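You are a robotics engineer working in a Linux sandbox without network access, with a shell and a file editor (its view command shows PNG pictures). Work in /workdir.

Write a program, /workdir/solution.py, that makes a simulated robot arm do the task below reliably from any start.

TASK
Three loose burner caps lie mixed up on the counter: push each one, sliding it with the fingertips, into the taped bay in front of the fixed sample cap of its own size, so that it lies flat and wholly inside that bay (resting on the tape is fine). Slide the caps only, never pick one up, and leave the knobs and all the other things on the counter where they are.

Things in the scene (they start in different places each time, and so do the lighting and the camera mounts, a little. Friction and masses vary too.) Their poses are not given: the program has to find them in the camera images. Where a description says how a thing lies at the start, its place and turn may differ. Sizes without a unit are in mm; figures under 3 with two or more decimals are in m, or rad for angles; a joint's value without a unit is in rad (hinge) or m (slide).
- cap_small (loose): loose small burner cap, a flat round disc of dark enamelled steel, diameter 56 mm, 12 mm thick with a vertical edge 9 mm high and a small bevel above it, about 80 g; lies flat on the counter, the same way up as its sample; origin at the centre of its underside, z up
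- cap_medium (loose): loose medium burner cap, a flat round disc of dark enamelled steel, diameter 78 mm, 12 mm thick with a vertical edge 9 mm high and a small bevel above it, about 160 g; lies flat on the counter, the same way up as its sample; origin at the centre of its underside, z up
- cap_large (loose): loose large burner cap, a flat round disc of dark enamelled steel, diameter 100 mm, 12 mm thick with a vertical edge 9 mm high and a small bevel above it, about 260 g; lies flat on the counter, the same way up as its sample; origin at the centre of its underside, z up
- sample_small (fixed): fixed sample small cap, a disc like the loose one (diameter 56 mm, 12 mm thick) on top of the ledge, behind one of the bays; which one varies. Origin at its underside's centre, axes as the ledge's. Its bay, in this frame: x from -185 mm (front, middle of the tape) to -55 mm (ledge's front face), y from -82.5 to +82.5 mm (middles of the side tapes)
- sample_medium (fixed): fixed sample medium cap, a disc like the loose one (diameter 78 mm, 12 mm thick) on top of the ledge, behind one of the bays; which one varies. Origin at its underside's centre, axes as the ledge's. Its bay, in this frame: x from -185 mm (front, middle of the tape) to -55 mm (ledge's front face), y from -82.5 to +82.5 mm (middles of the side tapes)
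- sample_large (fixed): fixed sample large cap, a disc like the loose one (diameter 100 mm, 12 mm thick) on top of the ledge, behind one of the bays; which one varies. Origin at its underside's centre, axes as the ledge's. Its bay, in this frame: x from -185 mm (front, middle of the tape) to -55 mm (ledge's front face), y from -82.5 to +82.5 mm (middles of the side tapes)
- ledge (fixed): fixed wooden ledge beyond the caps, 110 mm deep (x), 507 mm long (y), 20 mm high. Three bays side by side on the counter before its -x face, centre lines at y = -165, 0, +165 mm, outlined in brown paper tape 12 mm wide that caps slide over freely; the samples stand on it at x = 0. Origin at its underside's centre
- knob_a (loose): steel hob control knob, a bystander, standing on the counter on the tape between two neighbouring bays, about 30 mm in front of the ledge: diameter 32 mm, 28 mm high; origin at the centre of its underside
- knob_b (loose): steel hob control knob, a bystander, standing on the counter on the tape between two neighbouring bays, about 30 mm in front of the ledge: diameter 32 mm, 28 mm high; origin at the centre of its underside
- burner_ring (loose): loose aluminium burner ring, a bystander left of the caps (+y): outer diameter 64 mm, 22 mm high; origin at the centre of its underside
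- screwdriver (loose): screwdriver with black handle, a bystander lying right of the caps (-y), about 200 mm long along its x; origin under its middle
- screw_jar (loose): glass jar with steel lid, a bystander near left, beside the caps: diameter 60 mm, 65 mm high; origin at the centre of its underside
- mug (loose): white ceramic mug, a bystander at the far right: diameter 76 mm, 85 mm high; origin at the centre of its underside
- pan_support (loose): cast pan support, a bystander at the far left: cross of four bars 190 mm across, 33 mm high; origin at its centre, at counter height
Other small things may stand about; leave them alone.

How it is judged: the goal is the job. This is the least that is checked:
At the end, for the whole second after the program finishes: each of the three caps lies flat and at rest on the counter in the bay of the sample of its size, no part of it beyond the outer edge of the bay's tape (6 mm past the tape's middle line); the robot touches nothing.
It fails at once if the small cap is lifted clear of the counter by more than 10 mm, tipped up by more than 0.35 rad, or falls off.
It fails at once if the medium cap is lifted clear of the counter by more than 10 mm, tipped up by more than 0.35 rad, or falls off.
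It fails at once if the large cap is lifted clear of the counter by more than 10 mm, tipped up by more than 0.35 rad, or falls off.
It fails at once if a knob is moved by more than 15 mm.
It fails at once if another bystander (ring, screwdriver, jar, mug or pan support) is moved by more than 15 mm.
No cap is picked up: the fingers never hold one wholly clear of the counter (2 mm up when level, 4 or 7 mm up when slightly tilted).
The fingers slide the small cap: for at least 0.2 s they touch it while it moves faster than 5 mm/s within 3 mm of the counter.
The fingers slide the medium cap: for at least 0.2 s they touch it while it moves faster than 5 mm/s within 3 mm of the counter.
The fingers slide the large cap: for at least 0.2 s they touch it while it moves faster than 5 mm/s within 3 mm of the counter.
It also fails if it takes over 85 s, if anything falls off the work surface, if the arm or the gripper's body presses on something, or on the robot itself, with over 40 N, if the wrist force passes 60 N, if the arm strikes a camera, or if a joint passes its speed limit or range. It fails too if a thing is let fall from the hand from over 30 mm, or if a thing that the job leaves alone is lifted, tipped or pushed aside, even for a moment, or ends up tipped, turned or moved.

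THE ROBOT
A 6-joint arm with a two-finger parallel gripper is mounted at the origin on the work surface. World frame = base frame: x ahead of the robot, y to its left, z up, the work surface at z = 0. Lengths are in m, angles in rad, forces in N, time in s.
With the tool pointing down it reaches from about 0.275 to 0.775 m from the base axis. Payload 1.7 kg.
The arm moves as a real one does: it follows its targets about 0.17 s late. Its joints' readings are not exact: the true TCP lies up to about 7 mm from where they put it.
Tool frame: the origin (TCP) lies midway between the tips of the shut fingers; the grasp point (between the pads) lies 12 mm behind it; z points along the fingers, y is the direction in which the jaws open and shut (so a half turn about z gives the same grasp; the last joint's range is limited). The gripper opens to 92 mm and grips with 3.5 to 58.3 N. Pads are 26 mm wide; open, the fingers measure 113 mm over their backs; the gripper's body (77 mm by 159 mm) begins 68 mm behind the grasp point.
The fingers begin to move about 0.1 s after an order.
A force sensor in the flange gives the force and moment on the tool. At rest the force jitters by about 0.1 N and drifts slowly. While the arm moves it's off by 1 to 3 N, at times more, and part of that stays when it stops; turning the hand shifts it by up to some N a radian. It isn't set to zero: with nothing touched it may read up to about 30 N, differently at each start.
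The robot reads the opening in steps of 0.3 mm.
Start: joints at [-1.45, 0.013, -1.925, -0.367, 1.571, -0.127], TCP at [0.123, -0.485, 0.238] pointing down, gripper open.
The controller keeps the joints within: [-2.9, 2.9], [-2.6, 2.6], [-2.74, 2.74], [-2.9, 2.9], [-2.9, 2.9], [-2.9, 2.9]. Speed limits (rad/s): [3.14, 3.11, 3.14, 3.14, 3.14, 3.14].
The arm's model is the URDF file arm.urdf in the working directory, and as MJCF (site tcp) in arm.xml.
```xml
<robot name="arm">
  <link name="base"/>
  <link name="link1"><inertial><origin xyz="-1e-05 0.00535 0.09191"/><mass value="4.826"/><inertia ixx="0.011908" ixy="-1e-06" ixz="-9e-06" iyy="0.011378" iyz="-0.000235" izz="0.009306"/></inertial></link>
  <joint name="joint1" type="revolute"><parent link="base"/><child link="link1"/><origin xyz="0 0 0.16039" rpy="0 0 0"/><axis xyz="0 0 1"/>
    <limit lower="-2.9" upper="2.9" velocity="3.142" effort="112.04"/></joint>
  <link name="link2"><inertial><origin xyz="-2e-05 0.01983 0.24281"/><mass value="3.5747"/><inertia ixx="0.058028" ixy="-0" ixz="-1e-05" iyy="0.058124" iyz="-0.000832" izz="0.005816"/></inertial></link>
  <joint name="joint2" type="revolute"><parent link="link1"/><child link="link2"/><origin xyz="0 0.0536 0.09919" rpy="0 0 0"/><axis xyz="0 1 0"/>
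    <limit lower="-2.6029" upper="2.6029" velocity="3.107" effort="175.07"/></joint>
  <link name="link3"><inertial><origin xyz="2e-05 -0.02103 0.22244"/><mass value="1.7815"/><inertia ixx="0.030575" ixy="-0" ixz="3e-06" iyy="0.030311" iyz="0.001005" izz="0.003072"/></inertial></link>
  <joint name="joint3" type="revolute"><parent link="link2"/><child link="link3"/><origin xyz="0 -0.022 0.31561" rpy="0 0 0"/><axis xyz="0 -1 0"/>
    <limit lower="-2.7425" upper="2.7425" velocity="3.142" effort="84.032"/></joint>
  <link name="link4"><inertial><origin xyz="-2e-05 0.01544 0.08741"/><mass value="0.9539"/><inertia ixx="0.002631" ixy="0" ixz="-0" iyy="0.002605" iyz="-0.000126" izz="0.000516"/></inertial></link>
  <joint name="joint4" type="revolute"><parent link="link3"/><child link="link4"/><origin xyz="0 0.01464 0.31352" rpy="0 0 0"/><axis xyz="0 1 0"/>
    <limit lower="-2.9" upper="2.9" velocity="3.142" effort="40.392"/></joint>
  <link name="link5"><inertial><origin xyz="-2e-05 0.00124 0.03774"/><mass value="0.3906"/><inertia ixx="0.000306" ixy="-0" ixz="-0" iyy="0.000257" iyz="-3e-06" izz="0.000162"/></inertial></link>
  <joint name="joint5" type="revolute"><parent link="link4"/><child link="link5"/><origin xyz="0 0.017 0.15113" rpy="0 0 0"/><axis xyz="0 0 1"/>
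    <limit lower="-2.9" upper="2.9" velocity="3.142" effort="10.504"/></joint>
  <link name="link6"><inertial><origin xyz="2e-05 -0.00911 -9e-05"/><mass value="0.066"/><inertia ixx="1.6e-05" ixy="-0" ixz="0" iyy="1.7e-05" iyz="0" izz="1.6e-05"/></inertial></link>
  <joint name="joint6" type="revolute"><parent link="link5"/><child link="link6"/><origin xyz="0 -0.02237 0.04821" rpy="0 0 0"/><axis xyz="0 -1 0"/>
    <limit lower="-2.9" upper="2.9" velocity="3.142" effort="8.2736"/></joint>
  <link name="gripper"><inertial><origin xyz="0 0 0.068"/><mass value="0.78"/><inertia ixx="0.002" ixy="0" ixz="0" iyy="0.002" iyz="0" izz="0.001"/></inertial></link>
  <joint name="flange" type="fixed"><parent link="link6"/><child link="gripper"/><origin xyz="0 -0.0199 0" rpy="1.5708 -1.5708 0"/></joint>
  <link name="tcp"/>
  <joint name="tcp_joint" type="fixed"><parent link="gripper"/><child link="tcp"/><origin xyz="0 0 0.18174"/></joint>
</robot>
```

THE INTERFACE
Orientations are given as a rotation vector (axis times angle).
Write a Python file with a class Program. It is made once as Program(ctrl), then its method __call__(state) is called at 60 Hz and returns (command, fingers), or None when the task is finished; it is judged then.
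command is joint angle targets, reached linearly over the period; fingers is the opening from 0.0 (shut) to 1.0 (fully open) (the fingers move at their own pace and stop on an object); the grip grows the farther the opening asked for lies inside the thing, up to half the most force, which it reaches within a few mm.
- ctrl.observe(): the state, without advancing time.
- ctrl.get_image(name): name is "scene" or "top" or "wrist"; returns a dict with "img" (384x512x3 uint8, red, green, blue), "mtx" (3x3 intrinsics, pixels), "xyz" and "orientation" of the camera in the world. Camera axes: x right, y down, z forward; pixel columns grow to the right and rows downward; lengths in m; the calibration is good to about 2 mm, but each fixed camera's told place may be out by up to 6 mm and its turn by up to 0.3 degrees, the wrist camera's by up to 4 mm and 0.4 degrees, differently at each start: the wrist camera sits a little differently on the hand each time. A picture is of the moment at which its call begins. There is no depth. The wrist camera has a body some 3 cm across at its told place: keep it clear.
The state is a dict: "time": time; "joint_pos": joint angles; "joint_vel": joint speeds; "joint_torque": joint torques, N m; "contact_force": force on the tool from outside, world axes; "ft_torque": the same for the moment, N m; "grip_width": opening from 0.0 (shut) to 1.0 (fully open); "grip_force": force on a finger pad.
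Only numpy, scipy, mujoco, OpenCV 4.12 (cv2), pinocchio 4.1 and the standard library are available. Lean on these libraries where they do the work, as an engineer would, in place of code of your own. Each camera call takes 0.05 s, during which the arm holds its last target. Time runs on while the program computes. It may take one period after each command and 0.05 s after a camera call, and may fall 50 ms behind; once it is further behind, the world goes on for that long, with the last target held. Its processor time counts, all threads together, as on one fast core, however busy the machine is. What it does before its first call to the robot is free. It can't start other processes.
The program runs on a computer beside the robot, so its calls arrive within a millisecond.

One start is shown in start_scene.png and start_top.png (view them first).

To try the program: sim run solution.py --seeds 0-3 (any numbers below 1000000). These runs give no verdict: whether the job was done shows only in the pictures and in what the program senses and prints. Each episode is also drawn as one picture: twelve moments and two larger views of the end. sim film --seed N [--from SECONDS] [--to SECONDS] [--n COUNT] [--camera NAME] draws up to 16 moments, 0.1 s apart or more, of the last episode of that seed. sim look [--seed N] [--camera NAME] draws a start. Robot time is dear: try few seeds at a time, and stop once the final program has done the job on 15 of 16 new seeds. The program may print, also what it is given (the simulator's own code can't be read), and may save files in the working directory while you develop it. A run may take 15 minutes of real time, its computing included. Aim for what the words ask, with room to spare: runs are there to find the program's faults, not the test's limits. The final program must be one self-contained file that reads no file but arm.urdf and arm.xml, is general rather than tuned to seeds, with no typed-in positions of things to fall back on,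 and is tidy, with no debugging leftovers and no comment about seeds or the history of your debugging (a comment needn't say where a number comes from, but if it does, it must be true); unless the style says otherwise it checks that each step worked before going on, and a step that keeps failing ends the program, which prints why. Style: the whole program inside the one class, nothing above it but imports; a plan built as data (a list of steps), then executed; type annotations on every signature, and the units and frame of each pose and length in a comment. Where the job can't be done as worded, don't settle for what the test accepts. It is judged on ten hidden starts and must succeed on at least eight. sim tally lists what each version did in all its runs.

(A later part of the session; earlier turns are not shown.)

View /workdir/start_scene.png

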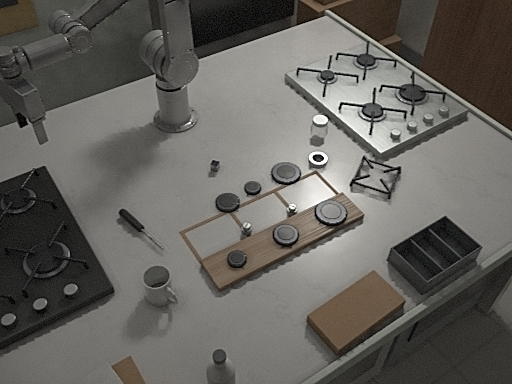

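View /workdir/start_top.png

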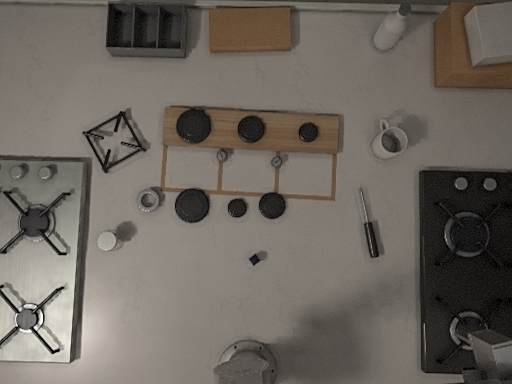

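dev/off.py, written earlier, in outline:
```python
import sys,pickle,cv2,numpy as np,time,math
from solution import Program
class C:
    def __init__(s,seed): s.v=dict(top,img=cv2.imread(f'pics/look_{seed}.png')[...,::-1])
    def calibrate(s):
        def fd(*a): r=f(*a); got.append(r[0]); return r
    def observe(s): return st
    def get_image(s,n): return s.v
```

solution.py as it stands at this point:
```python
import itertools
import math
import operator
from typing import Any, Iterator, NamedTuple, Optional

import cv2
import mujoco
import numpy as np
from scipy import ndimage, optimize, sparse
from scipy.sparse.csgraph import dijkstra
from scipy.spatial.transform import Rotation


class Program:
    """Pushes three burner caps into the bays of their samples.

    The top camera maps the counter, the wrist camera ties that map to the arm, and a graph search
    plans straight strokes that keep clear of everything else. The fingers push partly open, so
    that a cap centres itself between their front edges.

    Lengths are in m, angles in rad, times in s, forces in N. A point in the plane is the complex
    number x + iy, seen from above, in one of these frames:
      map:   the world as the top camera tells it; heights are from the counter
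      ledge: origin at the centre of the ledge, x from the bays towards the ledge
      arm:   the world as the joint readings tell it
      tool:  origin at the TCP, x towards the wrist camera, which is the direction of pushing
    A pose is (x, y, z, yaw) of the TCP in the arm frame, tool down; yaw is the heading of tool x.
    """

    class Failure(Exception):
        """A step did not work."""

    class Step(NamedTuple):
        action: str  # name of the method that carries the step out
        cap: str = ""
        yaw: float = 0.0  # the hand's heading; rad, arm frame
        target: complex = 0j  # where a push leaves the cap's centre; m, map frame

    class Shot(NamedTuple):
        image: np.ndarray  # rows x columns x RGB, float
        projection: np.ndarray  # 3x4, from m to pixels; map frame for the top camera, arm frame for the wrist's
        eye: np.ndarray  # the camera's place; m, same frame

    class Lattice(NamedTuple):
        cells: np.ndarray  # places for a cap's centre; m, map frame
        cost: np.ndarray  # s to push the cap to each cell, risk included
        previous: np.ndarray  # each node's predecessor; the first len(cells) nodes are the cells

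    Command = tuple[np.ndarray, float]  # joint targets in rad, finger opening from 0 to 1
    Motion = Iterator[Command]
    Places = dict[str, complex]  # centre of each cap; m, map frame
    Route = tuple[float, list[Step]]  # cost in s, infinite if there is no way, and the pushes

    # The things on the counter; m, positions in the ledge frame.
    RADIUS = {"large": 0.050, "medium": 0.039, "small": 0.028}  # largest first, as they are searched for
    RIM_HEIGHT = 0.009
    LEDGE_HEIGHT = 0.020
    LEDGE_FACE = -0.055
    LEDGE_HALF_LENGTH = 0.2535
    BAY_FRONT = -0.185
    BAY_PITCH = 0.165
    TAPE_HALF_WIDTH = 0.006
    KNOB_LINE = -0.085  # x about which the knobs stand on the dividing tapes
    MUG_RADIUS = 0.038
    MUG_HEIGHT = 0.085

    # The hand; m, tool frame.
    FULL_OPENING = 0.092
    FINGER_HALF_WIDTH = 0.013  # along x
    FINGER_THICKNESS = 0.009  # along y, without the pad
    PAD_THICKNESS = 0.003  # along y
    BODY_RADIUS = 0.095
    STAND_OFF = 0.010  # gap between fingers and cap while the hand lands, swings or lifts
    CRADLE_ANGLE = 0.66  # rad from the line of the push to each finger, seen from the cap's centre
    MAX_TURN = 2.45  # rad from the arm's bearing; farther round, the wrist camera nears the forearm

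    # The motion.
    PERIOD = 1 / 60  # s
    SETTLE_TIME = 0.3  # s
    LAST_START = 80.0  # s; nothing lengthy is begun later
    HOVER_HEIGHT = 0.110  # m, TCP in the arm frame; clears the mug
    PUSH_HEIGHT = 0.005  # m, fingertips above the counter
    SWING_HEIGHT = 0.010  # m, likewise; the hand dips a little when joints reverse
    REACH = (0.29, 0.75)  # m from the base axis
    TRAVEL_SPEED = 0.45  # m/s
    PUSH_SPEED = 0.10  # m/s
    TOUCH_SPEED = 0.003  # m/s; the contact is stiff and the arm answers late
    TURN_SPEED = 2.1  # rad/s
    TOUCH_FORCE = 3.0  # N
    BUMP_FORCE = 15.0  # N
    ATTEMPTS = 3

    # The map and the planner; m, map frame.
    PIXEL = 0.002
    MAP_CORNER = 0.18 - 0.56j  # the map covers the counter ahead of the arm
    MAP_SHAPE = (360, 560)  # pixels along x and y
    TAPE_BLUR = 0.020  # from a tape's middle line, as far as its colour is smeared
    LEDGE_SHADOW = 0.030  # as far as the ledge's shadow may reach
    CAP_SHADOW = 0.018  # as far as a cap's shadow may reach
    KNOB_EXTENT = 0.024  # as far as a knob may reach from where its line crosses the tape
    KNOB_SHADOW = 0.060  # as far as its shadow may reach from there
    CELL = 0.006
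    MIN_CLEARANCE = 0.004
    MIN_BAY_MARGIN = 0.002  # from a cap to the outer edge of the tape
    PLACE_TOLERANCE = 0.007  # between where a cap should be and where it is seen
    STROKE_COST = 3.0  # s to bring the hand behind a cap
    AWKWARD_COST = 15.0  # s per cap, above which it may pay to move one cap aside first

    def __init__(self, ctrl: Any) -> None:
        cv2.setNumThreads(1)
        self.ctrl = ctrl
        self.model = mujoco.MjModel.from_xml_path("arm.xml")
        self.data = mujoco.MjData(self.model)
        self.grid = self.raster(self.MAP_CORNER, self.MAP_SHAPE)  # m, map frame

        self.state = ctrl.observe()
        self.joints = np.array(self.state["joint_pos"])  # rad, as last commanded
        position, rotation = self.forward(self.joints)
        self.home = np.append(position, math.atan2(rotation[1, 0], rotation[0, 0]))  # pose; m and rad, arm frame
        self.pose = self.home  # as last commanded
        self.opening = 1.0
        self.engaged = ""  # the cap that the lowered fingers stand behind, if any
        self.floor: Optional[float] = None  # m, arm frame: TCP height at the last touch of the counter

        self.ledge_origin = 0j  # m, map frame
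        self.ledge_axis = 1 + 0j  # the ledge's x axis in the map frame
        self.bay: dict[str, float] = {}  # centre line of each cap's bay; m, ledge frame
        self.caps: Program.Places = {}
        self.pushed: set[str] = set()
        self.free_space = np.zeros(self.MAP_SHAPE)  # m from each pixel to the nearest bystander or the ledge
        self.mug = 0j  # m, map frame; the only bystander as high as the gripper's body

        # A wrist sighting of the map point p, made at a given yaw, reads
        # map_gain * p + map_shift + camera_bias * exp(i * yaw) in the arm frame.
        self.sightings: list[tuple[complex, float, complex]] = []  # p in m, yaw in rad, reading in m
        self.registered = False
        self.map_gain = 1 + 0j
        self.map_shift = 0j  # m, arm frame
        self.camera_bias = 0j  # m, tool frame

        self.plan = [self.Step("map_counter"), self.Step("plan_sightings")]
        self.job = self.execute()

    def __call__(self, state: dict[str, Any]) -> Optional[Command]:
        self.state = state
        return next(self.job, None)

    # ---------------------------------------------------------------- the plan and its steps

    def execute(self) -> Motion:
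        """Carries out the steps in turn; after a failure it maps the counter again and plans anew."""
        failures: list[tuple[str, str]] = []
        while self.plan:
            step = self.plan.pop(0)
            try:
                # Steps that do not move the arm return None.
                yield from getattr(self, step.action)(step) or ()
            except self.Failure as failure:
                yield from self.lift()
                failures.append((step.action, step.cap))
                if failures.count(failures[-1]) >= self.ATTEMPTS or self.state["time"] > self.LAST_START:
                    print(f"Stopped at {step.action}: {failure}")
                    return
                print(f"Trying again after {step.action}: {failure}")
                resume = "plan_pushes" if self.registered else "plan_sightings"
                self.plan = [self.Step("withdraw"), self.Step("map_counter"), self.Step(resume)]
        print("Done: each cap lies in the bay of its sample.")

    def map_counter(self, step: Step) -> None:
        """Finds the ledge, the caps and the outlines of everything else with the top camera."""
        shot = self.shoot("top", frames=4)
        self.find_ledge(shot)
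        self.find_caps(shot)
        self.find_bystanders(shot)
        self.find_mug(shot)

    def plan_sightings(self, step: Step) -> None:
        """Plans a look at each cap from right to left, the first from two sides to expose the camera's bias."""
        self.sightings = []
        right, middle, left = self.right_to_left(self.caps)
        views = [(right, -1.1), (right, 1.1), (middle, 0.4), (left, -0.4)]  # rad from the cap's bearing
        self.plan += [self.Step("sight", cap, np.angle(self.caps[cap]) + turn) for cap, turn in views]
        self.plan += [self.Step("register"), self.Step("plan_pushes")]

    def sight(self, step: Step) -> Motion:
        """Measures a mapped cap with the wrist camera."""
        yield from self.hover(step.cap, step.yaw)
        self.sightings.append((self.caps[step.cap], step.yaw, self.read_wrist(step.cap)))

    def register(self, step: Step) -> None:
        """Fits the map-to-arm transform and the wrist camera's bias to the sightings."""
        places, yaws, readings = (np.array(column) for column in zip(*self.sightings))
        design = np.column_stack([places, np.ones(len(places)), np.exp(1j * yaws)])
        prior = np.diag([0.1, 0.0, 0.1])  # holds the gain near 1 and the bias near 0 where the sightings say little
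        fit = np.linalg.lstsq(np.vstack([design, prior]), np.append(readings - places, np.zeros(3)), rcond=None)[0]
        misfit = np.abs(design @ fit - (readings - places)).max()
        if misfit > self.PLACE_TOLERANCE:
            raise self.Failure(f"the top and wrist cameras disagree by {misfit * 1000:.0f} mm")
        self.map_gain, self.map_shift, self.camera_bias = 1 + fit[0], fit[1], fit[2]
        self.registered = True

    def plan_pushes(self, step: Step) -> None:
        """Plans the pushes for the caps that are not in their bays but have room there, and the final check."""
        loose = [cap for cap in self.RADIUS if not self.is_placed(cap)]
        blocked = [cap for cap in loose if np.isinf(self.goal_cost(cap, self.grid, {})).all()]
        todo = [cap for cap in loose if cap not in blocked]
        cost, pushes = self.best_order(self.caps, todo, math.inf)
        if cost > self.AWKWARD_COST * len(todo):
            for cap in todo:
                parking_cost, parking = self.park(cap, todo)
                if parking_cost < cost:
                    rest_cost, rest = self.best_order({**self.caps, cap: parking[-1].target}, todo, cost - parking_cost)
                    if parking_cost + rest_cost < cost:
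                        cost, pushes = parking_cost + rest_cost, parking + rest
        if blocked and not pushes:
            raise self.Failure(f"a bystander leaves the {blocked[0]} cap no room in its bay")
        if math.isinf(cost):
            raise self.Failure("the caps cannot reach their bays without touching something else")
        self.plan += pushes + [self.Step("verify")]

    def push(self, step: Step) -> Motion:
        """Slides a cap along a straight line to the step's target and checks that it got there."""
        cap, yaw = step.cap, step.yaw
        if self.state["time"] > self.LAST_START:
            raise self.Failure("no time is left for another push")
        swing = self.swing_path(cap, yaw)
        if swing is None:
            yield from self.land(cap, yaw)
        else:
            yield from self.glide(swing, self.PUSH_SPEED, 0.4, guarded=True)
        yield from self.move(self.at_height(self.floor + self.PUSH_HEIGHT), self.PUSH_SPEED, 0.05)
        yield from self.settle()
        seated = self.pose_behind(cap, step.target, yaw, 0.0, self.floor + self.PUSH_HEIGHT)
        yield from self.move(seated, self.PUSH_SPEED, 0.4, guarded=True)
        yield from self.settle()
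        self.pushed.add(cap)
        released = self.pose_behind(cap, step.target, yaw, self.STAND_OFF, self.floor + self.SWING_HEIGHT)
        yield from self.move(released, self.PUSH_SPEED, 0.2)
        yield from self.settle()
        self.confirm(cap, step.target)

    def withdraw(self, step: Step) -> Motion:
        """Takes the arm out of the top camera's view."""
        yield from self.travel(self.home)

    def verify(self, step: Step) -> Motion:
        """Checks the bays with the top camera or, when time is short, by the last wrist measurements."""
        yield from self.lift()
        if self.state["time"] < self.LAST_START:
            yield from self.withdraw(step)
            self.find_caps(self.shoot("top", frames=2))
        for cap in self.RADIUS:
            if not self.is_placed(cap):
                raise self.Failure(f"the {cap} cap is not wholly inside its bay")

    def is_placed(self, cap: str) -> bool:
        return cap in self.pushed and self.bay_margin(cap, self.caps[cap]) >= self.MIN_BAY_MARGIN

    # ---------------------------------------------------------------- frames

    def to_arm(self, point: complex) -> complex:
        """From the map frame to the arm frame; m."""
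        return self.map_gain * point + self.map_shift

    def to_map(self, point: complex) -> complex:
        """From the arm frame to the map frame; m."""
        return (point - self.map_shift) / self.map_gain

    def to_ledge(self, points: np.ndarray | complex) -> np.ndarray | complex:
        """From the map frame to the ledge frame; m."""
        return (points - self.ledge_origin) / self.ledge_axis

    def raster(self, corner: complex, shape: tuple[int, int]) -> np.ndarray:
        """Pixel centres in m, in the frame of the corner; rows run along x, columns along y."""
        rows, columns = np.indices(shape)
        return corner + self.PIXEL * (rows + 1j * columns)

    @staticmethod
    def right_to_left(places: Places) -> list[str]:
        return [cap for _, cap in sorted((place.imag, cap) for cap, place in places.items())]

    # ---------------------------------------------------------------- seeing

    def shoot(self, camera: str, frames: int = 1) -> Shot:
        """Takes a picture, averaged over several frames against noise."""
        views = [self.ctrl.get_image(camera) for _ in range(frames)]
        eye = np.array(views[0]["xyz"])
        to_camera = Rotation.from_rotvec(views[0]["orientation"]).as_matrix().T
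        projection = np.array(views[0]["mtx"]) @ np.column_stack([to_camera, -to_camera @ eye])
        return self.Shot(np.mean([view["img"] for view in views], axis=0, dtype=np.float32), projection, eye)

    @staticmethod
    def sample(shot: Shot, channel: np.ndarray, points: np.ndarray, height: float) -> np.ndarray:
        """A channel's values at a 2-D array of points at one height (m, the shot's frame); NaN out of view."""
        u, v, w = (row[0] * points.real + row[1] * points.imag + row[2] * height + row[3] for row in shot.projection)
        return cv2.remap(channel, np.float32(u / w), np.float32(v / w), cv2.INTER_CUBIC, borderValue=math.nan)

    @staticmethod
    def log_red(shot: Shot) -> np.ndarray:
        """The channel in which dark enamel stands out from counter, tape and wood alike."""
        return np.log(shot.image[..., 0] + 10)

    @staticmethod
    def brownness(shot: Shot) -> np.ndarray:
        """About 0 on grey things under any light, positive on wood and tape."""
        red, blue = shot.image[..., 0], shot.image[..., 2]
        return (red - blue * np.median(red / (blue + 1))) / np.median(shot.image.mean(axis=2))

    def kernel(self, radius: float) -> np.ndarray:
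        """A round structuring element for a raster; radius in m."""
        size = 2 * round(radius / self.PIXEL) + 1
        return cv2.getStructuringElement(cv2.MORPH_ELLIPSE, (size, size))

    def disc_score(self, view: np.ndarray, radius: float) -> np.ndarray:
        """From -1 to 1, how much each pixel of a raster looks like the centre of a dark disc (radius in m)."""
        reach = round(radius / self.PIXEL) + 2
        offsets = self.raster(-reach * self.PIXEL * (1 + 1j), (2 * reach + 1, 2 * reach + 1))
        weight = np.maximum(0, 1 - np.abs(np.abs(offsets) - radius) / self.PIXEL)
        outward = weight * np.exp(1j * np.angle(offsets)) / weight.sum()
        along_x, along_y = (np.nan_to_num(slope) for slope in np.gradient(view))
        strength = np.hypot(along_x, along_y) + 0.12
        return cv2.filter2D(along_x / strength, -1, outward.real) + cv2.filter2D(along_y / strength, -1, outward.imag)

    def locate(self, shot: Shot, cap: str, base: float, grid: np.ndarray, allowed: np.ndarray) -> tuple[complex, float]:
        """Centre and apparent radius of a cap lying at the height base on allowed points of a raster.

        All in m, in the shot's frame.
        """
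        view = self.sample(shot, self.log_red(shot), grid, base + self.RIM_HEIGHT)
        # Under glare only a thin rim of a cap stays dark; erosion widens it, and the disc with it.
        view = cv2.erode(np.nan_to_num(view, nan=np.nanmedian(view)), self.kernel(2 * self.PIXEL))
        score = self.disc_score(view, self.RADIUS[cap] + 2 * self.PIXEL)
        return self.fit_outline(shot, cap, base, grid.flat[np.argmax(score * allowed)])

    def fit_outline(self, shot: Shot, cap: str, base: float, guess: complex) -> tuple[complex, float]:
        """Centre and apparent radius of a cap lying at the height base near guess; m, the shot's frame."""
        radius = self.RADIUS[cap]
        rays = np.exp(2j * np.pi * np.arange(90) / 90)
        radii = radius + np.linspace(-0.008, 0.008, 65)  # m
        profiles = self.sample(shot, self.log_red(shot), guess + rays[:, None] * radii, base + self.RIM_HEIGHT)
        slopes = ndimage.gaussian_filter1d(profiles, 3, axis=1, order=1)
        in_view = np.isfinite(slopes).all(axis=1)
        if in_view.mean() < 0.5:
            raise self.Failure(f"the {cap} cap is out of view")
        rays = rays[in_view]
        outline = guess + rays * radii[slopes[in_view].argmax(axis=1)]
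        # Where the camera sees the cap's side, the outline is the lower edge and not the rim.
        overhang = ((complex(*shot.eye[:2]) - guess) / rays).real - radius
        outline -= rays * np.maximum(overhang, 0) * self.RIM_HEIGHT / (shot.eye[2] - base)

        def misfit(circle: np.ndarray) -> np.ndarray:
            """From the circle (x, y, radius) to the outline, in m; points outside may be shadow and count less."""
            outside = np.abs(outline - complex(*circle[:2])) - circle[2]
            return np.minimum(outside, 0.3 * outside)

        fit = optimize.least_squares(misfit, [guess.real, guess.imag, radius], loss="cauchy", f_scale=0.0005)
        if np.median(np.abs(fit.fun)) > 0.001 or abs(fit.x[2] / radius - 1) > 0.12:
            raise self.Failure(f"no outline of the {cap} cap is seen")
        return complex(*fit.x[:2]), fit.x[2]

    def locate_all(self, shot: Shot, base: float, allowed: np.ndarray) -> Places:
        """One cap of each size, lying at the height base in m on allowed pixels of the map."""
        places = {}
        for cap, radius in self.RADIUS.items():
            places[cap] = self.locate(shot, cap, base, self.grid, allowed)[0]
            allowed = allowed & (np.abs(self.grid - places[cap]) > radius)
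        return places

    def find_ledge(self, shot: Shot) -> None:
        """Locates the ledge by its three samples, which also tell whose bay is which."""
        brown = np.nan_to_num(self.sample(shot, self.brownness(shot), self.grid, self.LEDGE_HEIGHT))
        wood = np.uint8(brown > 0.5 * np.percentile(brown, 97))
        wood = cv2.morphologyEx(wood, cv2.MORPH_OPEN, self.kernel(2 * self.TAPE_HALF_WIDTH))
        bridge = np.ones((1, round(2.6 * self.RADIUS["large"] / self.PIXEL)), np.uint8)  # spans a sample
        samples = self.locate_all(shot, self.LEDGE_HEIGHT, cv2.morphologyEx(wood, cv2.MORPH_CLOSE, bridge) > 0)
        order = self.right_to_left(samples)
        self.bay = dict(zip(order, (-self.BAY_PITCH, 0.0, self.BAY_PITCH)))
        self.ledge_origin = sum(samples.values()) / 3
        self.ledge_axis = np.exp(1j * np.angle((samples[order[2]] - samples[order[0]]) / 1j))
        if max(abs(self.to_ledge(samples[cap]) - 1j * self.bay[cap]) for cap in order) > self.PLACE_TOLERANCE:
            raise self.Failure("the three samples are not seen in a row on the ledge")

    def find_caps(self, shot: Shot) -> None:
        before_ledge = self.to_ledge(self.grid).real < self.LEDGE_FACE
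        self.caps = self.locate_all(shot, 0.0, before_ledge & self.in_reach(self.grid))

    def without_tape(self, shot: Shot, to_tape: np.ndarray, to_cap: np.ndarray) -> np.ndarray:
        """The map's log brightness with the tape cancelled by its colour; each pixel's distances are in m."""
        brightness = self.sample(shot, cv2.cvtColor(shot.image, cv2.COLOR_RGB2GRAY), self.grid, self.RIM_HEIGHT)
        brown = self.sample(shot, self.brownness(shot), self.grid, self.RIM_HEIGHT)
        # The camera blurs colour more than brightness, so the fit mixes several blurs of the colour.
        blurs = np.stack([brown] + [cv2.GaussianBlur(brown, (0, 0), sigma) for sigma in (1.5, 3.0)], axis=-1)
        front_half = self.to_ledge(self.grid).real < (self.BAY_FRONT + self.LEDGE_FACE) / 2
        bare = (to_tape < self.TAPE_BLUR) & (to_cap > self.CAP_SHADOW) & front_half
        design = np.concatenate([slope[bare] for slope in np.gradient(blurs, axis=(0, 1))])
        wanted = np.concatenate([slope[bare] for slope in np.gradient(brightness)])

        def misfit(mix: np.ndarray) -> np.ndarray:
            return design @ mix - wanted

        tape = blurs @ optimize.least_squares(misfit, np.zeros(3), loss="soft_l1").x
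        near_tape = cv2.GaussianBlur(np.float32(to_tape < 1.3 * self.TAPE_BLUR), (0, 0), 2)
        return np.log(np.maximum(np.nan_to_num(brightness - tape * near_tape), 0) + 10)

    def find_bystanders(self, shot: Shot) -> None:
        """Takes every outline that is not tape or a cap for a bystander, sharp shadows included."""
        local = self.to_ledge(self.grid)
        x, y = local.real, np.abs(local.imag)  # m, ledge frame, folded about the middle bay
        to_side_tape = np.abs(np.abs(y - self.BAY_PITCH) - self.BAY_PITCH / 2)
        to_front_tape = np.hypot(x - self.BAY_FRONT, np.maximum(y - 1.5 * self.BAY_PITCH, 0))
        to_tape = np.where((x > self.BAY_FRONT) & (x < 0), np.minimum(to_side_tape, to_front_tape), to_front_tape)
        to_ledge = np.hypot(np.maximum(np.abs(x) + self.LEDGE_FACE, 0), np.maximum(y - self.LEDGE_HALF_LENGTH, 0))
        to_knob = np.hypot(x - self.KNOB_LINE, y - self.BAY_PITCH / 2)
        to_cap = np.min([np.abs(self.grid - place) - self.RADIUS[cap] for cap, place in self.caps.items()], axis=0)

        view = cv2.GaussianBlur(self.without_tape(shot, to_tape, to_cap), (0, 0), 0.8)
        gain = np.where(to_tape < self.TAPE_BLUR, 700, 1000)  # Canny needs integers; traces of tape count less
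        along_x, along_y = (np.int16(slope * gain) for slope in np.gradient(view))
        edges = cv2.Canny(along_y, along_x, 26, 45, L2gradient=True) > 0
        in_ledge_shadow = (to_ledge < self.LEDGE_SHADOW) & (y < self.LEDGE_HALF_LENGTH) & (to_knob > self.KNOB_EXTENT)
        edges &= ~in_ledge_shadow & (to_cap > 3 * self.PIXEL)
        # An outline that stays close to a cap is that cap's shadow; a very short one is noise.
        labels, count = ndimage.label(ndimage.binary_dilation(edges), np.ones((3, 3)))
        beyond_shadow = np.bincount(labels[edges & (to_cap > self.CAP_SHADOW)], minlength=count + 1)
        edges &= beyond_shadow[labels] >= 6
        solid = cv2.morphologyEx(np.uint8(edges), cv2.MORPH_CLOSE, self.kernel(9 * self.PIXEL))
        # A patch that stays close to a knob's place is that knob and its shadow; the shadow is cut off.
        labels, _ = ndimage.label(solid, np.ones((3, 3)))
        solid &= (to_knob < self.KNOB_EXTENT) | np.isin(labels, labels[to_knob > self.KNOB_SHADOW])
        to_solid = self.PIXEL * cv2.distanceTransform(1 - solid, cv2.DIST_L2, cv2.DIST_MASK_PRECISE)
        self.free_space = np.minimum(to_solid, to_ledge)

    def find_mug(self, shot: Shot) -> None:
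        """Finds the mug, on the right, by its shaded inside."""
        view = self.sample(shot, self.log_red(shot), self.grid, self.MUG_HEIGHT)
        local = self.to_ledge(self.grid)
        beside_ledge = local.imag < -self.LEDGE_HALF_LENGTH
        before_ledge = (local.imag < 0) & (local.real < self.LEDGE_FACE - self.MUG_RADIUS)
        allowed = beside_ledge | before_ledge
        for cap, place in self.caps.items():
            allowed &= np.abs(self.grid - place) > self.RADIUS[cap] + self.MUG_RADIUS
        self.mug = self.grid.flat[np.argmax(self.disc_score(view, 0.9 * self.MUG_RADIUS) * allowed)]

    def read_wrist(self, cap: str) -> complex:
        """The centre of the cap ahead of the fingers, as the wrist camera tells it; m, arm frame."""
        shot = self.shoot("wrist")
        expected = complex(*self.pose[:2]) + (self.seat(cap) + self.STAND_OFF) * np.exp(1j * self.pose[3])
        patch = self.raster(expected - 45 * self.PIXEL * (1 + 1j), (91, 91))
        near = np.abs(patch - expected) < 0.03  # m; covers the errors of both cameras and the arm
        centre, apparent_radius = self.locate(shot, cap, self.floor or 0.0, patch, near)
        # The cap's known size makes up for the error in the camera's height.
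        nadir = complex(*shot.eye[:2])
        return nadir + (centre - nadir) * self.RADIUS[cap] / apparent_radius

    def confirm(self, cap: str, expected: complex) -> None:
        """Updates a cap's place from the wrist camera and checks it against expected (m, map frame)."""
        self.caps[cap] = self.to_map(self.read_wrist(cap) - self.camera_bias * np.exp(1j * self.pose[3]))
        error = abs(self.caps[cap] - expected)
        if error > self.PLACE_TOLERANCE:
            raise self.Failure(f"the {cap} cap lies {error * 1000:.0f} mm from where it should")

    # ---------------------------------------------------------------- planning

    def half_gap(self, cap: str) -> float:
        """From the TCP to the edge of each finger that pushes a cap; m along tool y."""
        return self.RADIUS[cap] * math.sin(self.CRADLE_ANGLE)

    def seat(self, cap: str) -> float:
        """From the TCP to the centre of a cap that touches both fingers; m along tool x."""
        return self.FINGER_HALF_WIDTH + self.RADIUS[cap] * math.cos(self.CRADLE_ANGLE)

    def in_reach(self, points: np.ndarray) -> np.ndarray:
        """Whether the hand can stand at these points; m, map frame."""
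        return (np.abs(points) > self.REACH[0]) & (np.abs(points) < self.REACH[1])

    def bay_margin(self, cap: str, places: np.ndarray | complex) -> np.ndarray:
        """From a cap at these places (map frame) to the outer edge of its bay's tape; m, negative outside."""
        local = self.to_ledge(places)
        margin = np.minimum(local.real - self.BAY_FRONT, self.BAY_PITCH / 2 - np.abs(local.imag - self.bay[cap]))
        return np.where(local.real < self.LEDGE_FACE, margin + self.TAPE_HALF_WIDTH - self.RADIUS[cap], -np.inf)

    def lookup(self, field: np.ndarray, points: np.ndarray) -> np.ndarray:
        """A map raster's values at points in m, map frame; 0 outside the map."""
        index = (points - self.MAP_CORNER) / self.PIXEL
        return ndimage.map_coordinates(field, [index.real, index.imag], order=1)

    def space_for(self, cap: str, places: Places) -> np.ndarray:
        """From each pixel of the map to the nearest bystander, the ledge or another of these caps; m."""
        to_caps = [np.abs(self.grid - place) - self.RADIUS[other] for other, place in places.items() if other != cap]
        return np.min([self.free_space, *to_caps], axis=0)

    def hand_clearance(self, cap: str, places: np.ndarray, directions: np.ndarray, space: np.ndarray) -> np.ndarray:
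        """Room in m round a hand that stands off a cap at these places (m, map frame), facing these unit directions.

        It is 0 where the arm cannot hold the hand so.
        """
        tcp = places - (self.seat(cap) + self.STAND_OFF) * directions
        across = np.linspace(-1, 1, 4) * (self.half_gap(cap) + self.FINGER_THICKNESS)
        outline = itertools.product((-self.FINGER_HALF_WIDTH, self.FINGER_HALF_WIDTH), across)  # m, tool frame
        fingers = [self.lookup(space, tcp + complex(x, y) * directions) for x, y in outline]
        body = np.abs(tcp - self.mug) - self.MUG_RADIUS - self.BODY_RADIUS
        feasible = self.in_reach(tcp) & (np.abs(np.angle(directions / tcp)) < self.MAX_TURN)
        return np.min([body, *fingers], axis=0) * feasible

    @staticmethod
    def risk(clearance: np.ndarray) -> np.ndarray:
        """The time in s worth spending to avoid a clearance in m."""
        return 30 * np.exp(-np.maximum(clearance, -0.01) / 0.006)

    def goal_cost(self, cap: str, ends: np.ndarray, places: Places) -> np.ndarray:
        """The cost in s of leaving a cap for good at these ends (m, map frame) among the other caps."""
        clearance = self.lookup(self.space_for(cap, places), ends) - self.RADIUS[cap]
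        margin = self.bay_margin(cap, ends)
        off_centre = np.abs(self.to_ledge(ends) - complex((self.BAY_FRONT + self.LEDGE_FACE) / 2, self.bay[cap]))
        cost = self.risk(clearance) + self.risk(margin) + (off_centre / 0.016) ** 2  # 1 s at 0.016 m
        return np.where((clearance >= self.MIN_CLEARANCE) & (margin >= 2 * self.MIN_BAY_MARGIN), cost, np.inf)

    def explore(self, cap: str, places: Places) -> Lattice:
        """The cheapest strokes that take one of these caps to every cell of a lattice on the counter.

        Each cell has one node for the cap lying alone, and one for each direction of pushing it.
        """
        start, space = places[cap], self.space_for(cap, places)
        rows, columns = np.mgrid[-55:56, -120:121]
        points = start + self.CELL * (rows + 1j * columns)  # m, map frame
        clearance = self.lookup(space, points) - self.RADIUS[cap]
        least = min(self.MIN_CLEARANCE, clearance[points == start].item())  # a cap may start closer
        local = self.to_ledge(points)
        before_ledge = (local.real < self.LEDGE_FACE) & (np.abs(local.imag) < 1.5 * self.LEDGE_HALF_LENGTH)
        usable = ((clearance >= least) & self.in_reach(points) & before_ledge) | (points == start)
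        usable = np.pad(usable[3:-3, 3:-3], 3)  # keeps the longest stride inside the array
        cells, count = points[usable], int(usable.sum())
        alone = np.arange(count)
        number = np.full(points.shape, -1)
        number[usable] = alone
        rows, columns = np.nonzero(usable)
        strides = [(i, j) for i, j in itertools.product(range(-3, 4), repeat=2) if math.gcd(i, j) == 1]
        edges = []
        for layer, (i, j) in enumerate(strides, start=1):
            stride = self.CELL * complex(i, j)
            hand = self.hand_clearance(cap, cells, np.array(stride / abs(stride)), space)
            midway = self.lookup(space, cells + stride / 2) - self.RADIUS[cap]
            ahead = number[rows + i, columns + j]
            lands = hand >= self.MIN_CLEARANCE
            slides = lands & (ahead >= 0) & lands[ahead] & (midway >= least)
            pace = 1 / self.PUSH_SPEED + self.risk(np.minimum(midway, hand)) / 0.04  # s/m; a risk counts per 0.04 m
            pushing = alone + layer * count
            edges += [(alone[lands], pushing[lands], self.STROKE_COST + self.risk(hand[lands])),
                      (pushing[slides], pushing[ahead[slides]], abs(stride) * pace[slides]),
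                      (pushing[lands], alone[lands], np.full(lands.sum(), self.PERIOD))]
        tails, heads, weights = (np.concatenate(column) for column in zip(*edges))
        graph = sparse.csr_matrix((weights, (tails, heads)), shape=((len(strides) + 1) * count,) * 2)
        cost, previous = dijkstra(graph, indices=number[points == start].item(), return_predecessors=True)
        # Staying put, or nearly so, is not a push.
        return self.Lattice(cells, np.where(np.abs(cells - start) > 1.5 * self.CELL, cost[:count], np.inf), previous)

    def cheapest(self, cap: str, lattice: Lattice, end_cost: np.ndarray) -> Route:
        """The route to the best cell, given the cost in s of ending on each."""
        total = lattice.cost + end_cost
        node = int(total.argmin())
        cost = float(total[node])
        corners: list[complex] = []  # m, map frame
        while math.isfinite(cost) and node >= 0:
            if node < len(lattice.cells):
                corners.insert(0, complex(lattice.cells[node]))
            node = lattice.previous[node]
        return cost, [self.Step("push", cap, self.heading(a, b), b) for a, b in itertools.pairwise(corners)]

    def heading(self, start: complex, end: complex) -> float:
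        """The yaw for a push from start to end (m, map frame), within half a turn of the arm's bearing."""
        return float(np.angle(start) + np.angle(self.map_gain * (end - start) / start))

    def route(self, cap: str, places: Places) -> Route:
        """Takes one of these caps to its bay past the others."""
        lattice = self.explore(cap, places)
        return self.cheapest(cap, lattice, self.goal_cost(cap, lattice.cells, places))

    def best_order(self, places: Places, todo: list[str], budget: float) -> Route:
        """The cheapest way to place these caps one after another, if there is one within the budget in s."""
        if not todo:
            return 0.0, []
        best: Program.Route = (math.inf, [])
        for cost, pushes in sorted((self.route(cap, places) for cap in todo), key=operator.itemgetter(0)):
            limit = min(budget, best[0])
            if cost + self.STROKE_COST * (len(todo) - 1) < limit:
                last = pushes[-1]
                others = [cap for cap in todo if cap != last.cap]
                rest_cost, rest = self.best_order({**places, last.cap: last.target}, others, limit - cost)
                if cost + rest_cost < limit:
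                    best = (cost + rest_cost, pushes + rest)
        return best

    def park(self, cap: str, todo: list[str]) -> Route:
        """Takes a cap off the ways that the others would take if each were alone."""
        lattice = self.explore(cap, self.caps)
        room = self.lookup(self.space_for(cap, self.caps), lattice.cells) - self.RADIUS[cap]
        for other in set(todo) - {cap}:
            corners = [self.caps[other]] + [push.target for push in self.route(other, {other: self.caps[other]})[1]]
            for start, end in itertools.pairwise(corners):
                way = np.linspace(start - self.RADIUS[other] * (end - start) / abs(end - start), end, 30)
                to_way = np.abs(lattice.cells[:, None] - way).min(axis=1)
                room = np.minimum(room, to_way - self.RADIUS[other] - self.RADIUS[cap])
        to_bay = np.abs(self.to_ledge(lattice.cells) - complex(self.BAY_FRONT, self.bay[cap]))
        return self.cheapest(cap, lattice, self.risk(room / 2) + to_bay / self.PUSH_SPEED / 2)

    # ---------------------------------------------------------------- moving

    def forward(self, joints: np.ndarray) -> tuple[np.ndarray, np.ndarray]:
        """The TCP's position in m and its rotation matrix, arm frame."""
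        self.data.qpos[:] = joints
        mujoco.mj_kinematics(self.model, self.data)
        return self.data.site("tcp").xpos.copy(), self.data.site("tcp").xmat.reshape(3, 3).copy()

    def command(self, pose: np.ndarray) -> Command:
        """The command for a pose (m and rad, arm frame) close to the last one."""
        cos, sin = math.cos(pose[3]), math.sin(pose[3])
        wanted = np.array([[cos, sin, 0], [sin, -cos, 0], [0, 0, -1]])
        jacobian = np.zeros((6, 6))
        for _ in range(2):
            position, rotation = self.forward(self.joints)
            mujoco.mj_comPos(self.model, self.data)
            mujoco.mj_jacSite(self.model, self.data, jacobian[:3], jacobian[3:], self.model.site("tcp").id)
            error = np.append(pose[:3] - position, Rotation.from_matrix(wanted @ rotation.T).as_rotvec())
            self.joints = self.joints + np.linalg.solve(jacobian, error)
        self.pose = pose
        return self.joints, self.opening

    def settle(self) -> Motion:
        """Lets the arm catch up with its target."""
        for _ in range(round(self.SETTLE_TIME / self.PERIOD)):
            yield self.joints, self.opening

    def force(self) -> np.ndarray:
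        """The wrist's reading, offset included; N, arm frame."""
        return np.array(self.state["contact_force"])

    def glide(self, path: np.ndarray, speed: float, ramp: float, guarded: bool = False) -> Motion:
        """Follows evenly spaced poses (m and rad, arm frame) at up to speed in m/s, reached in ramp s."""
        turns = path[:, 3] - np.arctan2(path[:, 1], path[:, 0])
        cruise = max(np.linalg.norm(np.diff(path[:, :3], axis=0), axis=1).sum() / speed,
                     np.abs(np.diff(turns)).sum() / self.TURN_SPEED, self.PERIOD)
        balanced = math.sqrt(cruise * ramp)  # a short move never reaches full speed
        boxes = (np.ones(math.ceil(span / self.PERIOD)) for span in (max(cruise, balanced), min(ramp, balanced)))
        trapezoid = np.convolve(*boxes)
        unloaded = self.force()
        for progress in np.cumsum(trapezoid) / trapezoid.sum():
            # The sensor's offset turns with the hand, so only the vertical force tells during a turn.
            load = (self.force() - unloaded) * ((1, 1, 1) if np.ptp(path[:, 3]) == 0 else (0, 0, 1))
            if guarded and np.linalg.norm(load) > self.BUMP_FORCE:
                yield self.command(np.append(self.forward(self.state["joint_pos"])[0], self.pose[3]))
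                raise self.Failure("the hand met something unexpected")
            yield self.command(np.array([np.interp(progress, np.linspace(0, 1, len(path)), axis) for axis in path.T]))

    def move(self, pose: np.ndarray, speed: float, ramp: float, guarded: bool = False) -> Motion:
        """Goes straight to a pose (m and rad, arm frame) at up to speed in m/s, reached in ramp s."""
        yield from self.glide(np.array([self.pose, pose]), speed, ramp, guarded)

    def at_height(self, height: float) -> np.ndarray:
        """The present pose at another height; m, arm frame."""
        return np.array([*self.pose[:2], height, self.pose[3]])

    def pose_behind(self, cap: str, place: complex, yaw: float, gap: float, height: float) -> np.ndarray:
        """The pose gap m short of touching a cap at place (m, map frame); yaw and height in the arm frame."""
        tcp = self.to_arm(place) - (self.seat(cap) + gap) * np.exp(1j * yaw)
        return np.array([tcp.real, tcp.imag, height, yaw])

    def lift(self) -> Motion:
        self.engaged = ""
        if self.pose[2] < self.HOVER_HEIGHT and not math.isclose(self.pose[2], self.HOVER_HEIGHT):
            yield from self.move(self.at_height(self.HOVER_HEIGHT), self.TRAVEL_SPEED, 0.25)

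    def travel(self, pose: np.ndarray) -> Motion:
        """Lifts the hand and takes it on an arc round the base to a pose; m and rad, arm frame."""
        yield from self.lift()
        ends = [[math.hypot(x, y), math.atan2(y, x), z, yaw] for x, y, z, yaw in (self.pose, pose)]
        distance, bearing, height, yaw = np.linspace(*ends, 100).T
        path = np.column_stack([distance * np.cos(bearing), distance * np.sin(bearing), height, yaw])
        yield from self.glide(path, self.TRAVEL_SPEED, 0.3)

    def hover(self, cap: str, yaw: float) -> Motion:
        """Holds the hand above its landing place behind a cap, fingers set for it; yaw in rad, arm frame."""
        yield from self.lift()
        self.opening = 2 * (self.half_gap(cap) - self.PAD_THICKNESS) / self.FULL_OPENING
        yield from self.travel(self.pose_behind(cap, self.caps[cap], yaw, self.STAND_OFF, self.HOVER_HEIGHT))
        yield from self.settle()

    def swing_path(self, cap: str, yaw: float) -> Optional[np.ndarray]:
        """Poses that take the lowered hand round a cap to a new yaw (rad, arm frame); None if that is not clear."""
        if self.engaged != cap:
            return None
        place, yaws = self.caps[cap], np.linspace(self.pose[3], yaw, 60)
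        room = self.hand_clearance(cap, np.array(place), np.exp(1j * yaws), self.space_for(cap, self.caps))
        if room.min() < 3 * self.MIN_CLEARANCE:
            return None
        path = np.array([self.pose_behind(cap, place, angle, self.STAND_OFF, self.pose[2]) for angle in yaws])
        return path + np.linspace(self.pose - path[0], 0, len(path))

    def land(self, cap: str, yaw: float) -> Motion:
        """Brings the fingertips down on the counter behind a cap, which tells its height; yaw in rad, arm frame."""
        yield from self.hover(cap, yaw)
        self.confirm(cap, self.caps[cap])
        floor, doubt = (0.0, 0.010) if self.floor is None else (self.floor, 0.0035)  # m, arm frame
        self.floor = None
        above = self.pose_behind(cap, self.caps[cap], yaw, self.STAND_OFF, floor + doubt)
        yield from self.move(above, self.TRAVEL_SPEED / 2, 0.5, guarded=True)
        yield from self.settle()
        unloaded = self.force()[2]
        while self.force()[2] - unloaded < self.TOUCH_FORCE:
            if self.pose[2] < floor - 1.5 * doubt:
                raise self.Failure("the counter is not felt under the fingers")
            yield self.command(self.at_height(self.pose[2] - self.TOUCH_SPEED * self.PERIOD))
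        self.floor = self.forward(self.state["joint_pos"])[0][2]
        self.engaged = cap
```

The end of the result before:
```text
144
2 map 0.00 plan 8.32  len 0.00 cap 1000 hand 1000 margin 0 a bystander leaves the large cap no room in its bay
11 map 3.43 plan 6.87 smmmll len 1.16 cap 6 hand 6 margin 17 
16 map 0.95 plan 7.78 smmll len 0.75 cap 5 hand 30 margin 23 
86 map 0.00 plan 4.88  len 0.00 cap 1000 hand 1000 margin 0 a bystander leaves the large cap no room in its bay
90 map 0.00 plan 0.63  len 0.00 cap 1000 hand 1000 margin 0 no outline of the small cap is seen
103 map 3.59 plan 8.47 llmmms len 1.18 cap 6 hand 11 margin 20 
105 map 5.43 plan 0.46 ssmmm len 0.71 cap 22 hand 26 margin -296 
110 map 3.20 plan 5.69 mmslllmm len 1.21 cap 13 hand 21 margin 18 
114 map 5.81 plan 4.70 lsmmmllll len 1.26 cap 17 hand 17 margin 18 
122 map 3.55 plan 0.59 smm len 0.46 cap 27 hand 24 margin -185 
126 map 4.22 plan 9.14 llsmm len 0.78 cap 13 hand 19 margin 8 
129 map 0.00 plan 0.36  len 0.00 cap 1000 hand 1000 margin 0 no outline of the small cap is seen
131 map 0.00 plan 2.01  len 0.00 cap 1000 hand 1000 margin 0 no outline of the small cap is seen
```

```bash
cd /workdir; cat > dev/w5.py <<'E'
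import sys,glob,types; sys.path.insert(0,'dev')
from off import *
import old
src=open('solution.py').read()
a=src.index("        rays = rays[in_view]"); b=src.index("        # Where the camera sees the cap's side")
H='''        rays, slopes = rays[in_view], slopes[in_view]
        trials = np.mgrid[-16:17:2, -16:17:2, 12:53:2].reshape(3, -1)
        crossings = np.rint(trials.T @ [rays.real, rays.imag, np.ones(len(rays))]).astype(int).clip(0, len(radii) - 1)
        support = np.clip(slopes / np.median(slopes.max(axis=1)), 0, 0.7)[np.arange(len(rays)), crossings].sum(axis=1)
        near = np.abs(np.arange(len(radii)) - crossings[support.argmax(), :, None]) <= 6
        outline = guess + rays * radii[np.where(near, slopes, -np.inf).argmax(axis=1)]
'''
V={'asym':src,'hough':(src[:a]+H+src[b:]).replace("np.minimum(outside, 0.3 * outside)","outside")}
cs={s:C(s).calibrate() for s in range(1,145)}
for name,s in V.items():
    s=s.replace("        if np.median(np.abs(fit.fun)) > 0.001 or abs(fit.x[2] / radius - 1) > 0.12:","        LOG.append((np.median(np.abs(fit.fun))*1e3,fit.x[2]/radius))\n        if False:")
    m=types.ModuleType('m'); m.LOG=[]; exec(s,m.__dict__); R=[]
    for seed,c in cs.items():
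        p=m.Program(c); sh=p.shoot('top'); p.find_ledge(sh); p.find_caps(sh)
    L=np.array(m.LOG); print(name,'median misfit max',L[:,0].max().round(2),'radius ratio',np.percentile(L[:,1],[0,1,50,99,100]).round(3))
t=time.process_time(); p=Program(cs[114]); p.map_counter(None); print('map',time.process_time()-t)
E
OMP_NUM_THREADS=1 python3 dev/w5.py
```

```text
asym median misfit max 0.86 radius ratio [0.853 0.924 0.963 0.985 0.992]
hough median misfit max 0.57 radius ratio [0.925 0.942 0.974 0.993 0.999]
map 11.333205843000087
```

```bash
cd /workdir; python3 - <<'E'
s=open('solution.py').read()
a=s.index("        rays = rays[in_view]"); b=s.index("        # Where the camera sees the cap's side")
s=s[:a]+'''        rays, slopes = rays[in_view], slopes[in_view]
        # A shadow's edge may be stronger than the cap's, so the edges first vote for a whole circle.
        trials = np.mgrid[-16:17:2, -16:17:2, 12:53:2].reshape(3, -1)  # x, y and radius of circles, in steps of radii
        crossings = np.rint(trials.T @ [rays.real, rays.imag, np.ones(len(rays))]).astype(int).clip(0, len(radii) - 1)
        votes = np.clip(slopes / np.median(slopes.max(axis=1)), 0, 0.7)[np.arange(len(rays)), crossings].sum(axis=1)
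        near = np.abs(np.arange(len(radii)) - crossings[votes.argmax(), :, None]) <= 6
        outline = guess + rays * radii[np.where(near, slopes, -np.inf).argmax(axis=1)]
'''+s[b:]
a=s.index('            """From the circle (x, y, radius)'); b=s.index("        fit = optimize.least_squares(misfit, [guess")
s=s[:a]+'''            """From the circle (x, y, radius) to each point of the outline; m."""
            return np.abs(outline - complex(*circle[:2])) - circle[2]

'''+s[b:]
open('solution.py','w').write(s)
E
uptime; free -m; cat > dev/pr.py <<'E'
import sys,os; sys.path.insert(0,'dev')
from off import *
import cProfile,pstats
c=C(114).calibrate()
for i in range(3):
    p=Program(c); a=os.times(); p.map_counter(None); b=os.times(); print('user',round(b[0]-a[0],2),'sys',round(b[1]-a[1],2))
pr=cProfile.Profile(); pr.runcall(p.map_counter,None); pstats.Stats(pr).sort_stats('tottime').print_stats(5)
E
python3 dev/pr.py | grep -v '^$'; OMP_NUM_THREADS=1 python3 dev/pr.py | head -3
```

```text
 07:56:42 up  1:30,  0 users,  load average: 1.81, 1.62, 1.59
               total        used        free      shared  buff/cache   available
Mem:            8009         500        7561          13         163        7508
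Swap:              0           0           0
user 1.88 sys 2.32
user 2.54 sys 0.73
user 2.2 sys 0.68
         28553 function calls (28485 primitive calls) in 2.779 seconds
   Ordered by: internal time
   List reduced from 324 to 5 due to restriction <5>
   ncalls  tottime  percall  cumtime  percall filename:lineno(function)
       14    1.467    0.105    1.467    0.105 {filter2D}
        6    0.311    0.052    0.688    0.115 /workdir/solution.py:335(fit_outline)
       16    0.071    0.004    0.071    0.004 {remap}
        1    0.062    0.062    0.327    0.327 /workdir/solution.py:409(find_bystanders)
user 1.4 sys 0.06
user 1.14 sys 1.31
user 1.26 sys 0.82
```

```bash
cd /workdir; export OMP_NUM_THREADS=1; awk 'length>120' solution.py
for a in 1 37 73 109; do python3 dev/off.py "range($a,$a+36)" > dev/o$a.txt 2>&1 & done; wait; cat dev/o{1,37,73,109}.txt | wc -l; cat dev/o{1,37,73,109}.txt | awk '{ if (length($6)>7 || $10<7 || $12<7 || NF>14 || $14<11) print }'
```

```text
144
2 map 0.00 plan 4.09  len 0.00 cap 1000 hand 1000 margin 0 a bystander leaves the large cap no room in its bay
11 map 6.66 plan 7.46 smmmll len 1.16 cap 6 hand 6 margin 17 
13 map 4.81 plan 8.19 smmsll len 0.92 cap 18 hand 6 margin 17 
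16 map 1.01 plan 8.86 smmll len 0.75 cap 5 hand 30 margin 23 
51 map 5.40 plan 7.19 sllmmm len 1.25 cap 6 hand 10 margin 20 
86 map 0.00 plan 6.07  len 0.00 cap 1000 hand 1000 margin 0 a bystander leaves the large cap no room in its bay
103 map 3.83 plan 10.97 llmmms len 1.18 cap 6 hand 11 margin 20 
105 map 5.36 plan 0.63 ssmmm len 0.71 cap 21 hand 26 margin -297 
110 map 2.35 plan 7.64 mmlllsmm len 1.21 cap 13 hand 21 margin 18 
114 map 4.46 plan 5.58 lsmmmlll len 1.32 cap 17 hand 17 margin 18 
122 map 3.26 plan 0.62 smm len 0.46 cap 27 hand 24 margin -186 
126 map 5.48 plan 10.37 llsmm len 0.78 cap 13 hand 19 margin 8 
131 map 5.03 plan 11.52 slllllmm len 1.08 cap 17 hand 9 margin 19 
134 map 3.35 plan 2.03 mllls len 1.02 cap 6 hand 13 margin 15
```

```bash
cd /workdir; cat > dev/batch.sh <<'E'
sim run solution.py --seeds $1 | tee dev/r.txt | grep -v drawn; sim tally | tail -2
python3 -c "
import cv2,numpy as np,re
f=re.findall(r'picture: (\S+)',open('dev/r.txt').read()); print(f); t=[cv2.resize(cv2.imread(x)[765:1015,700:1110],None,fx=2,fy=2,interpolation=cv2.INTER_CUBIC) for x in f]
cv2.imwrite('m.png',cv2.convertScaleAbs(np.vstack([np.hstack(t[:2]),np.hstack(t[2:])]),alpha=1.4))"
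E
sh dev/batch.sh 5000-5003
```

View /workdir/m.png

```text
seed 5000: ran (47.94 s, 3.86 s of it while the program computed)
  peaks (forces smoothed over 0.04 s; joint_speed as a share of its limit): {'wrist_N': 14.16, 'joint_speed': 0.66}
  printed:
    Done: each cap lies in the bay of its sample.
seed 5001: ran (45.5 s, 3.42 s of it while the program computed)
  peaks (forces smoothed over 0.04 s; joint_speed as a share of its limit): {'wrist_N': 13.67, 'joint_speed': 0.65}
  printed:
    Done: each cap lies in the bay of its sample.
seed 5002: ran (50.93 s, 3.75 s of it while the program computed)
  peaks (forces smoothed over 0.04 s; joint_speed as a share of its limit): {'wrist_N': 13.87, 'joint_speed': 0.66}
  printed:
    Done: each cap lies in the bay of its sample.
seed 5003: ran (54.99 s, 2.62 s of it while the program computed)
  peaks (forces smoothed over 0.04 s; joint_speed as a share of its limit): {'wrist_N': 11.52, 'joint_speed': 0.66}
  printed:
    Done: each cap lies in the bay of its sample.
4 run
version 4, dev/dbg.py: 4 runs, on seeds 2,103,110,117; peak wrist force 14 N, highest fall 0 mm, largest shift of a thing to be left alone 0 mm
version 5, solution.py as it stands: 4 runs, on seeds 5000-5003; peak wrist force 14 N, highest fall 0 mm, largest shift of a thing to be left alone 0 mm
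['/workdir/pics/film_13_5000.png', '/workdir/pics/film_13_5001.png', '/workdir/pics/film_13_5002.png', '/workdir/pics/film_13_5003.png']
```

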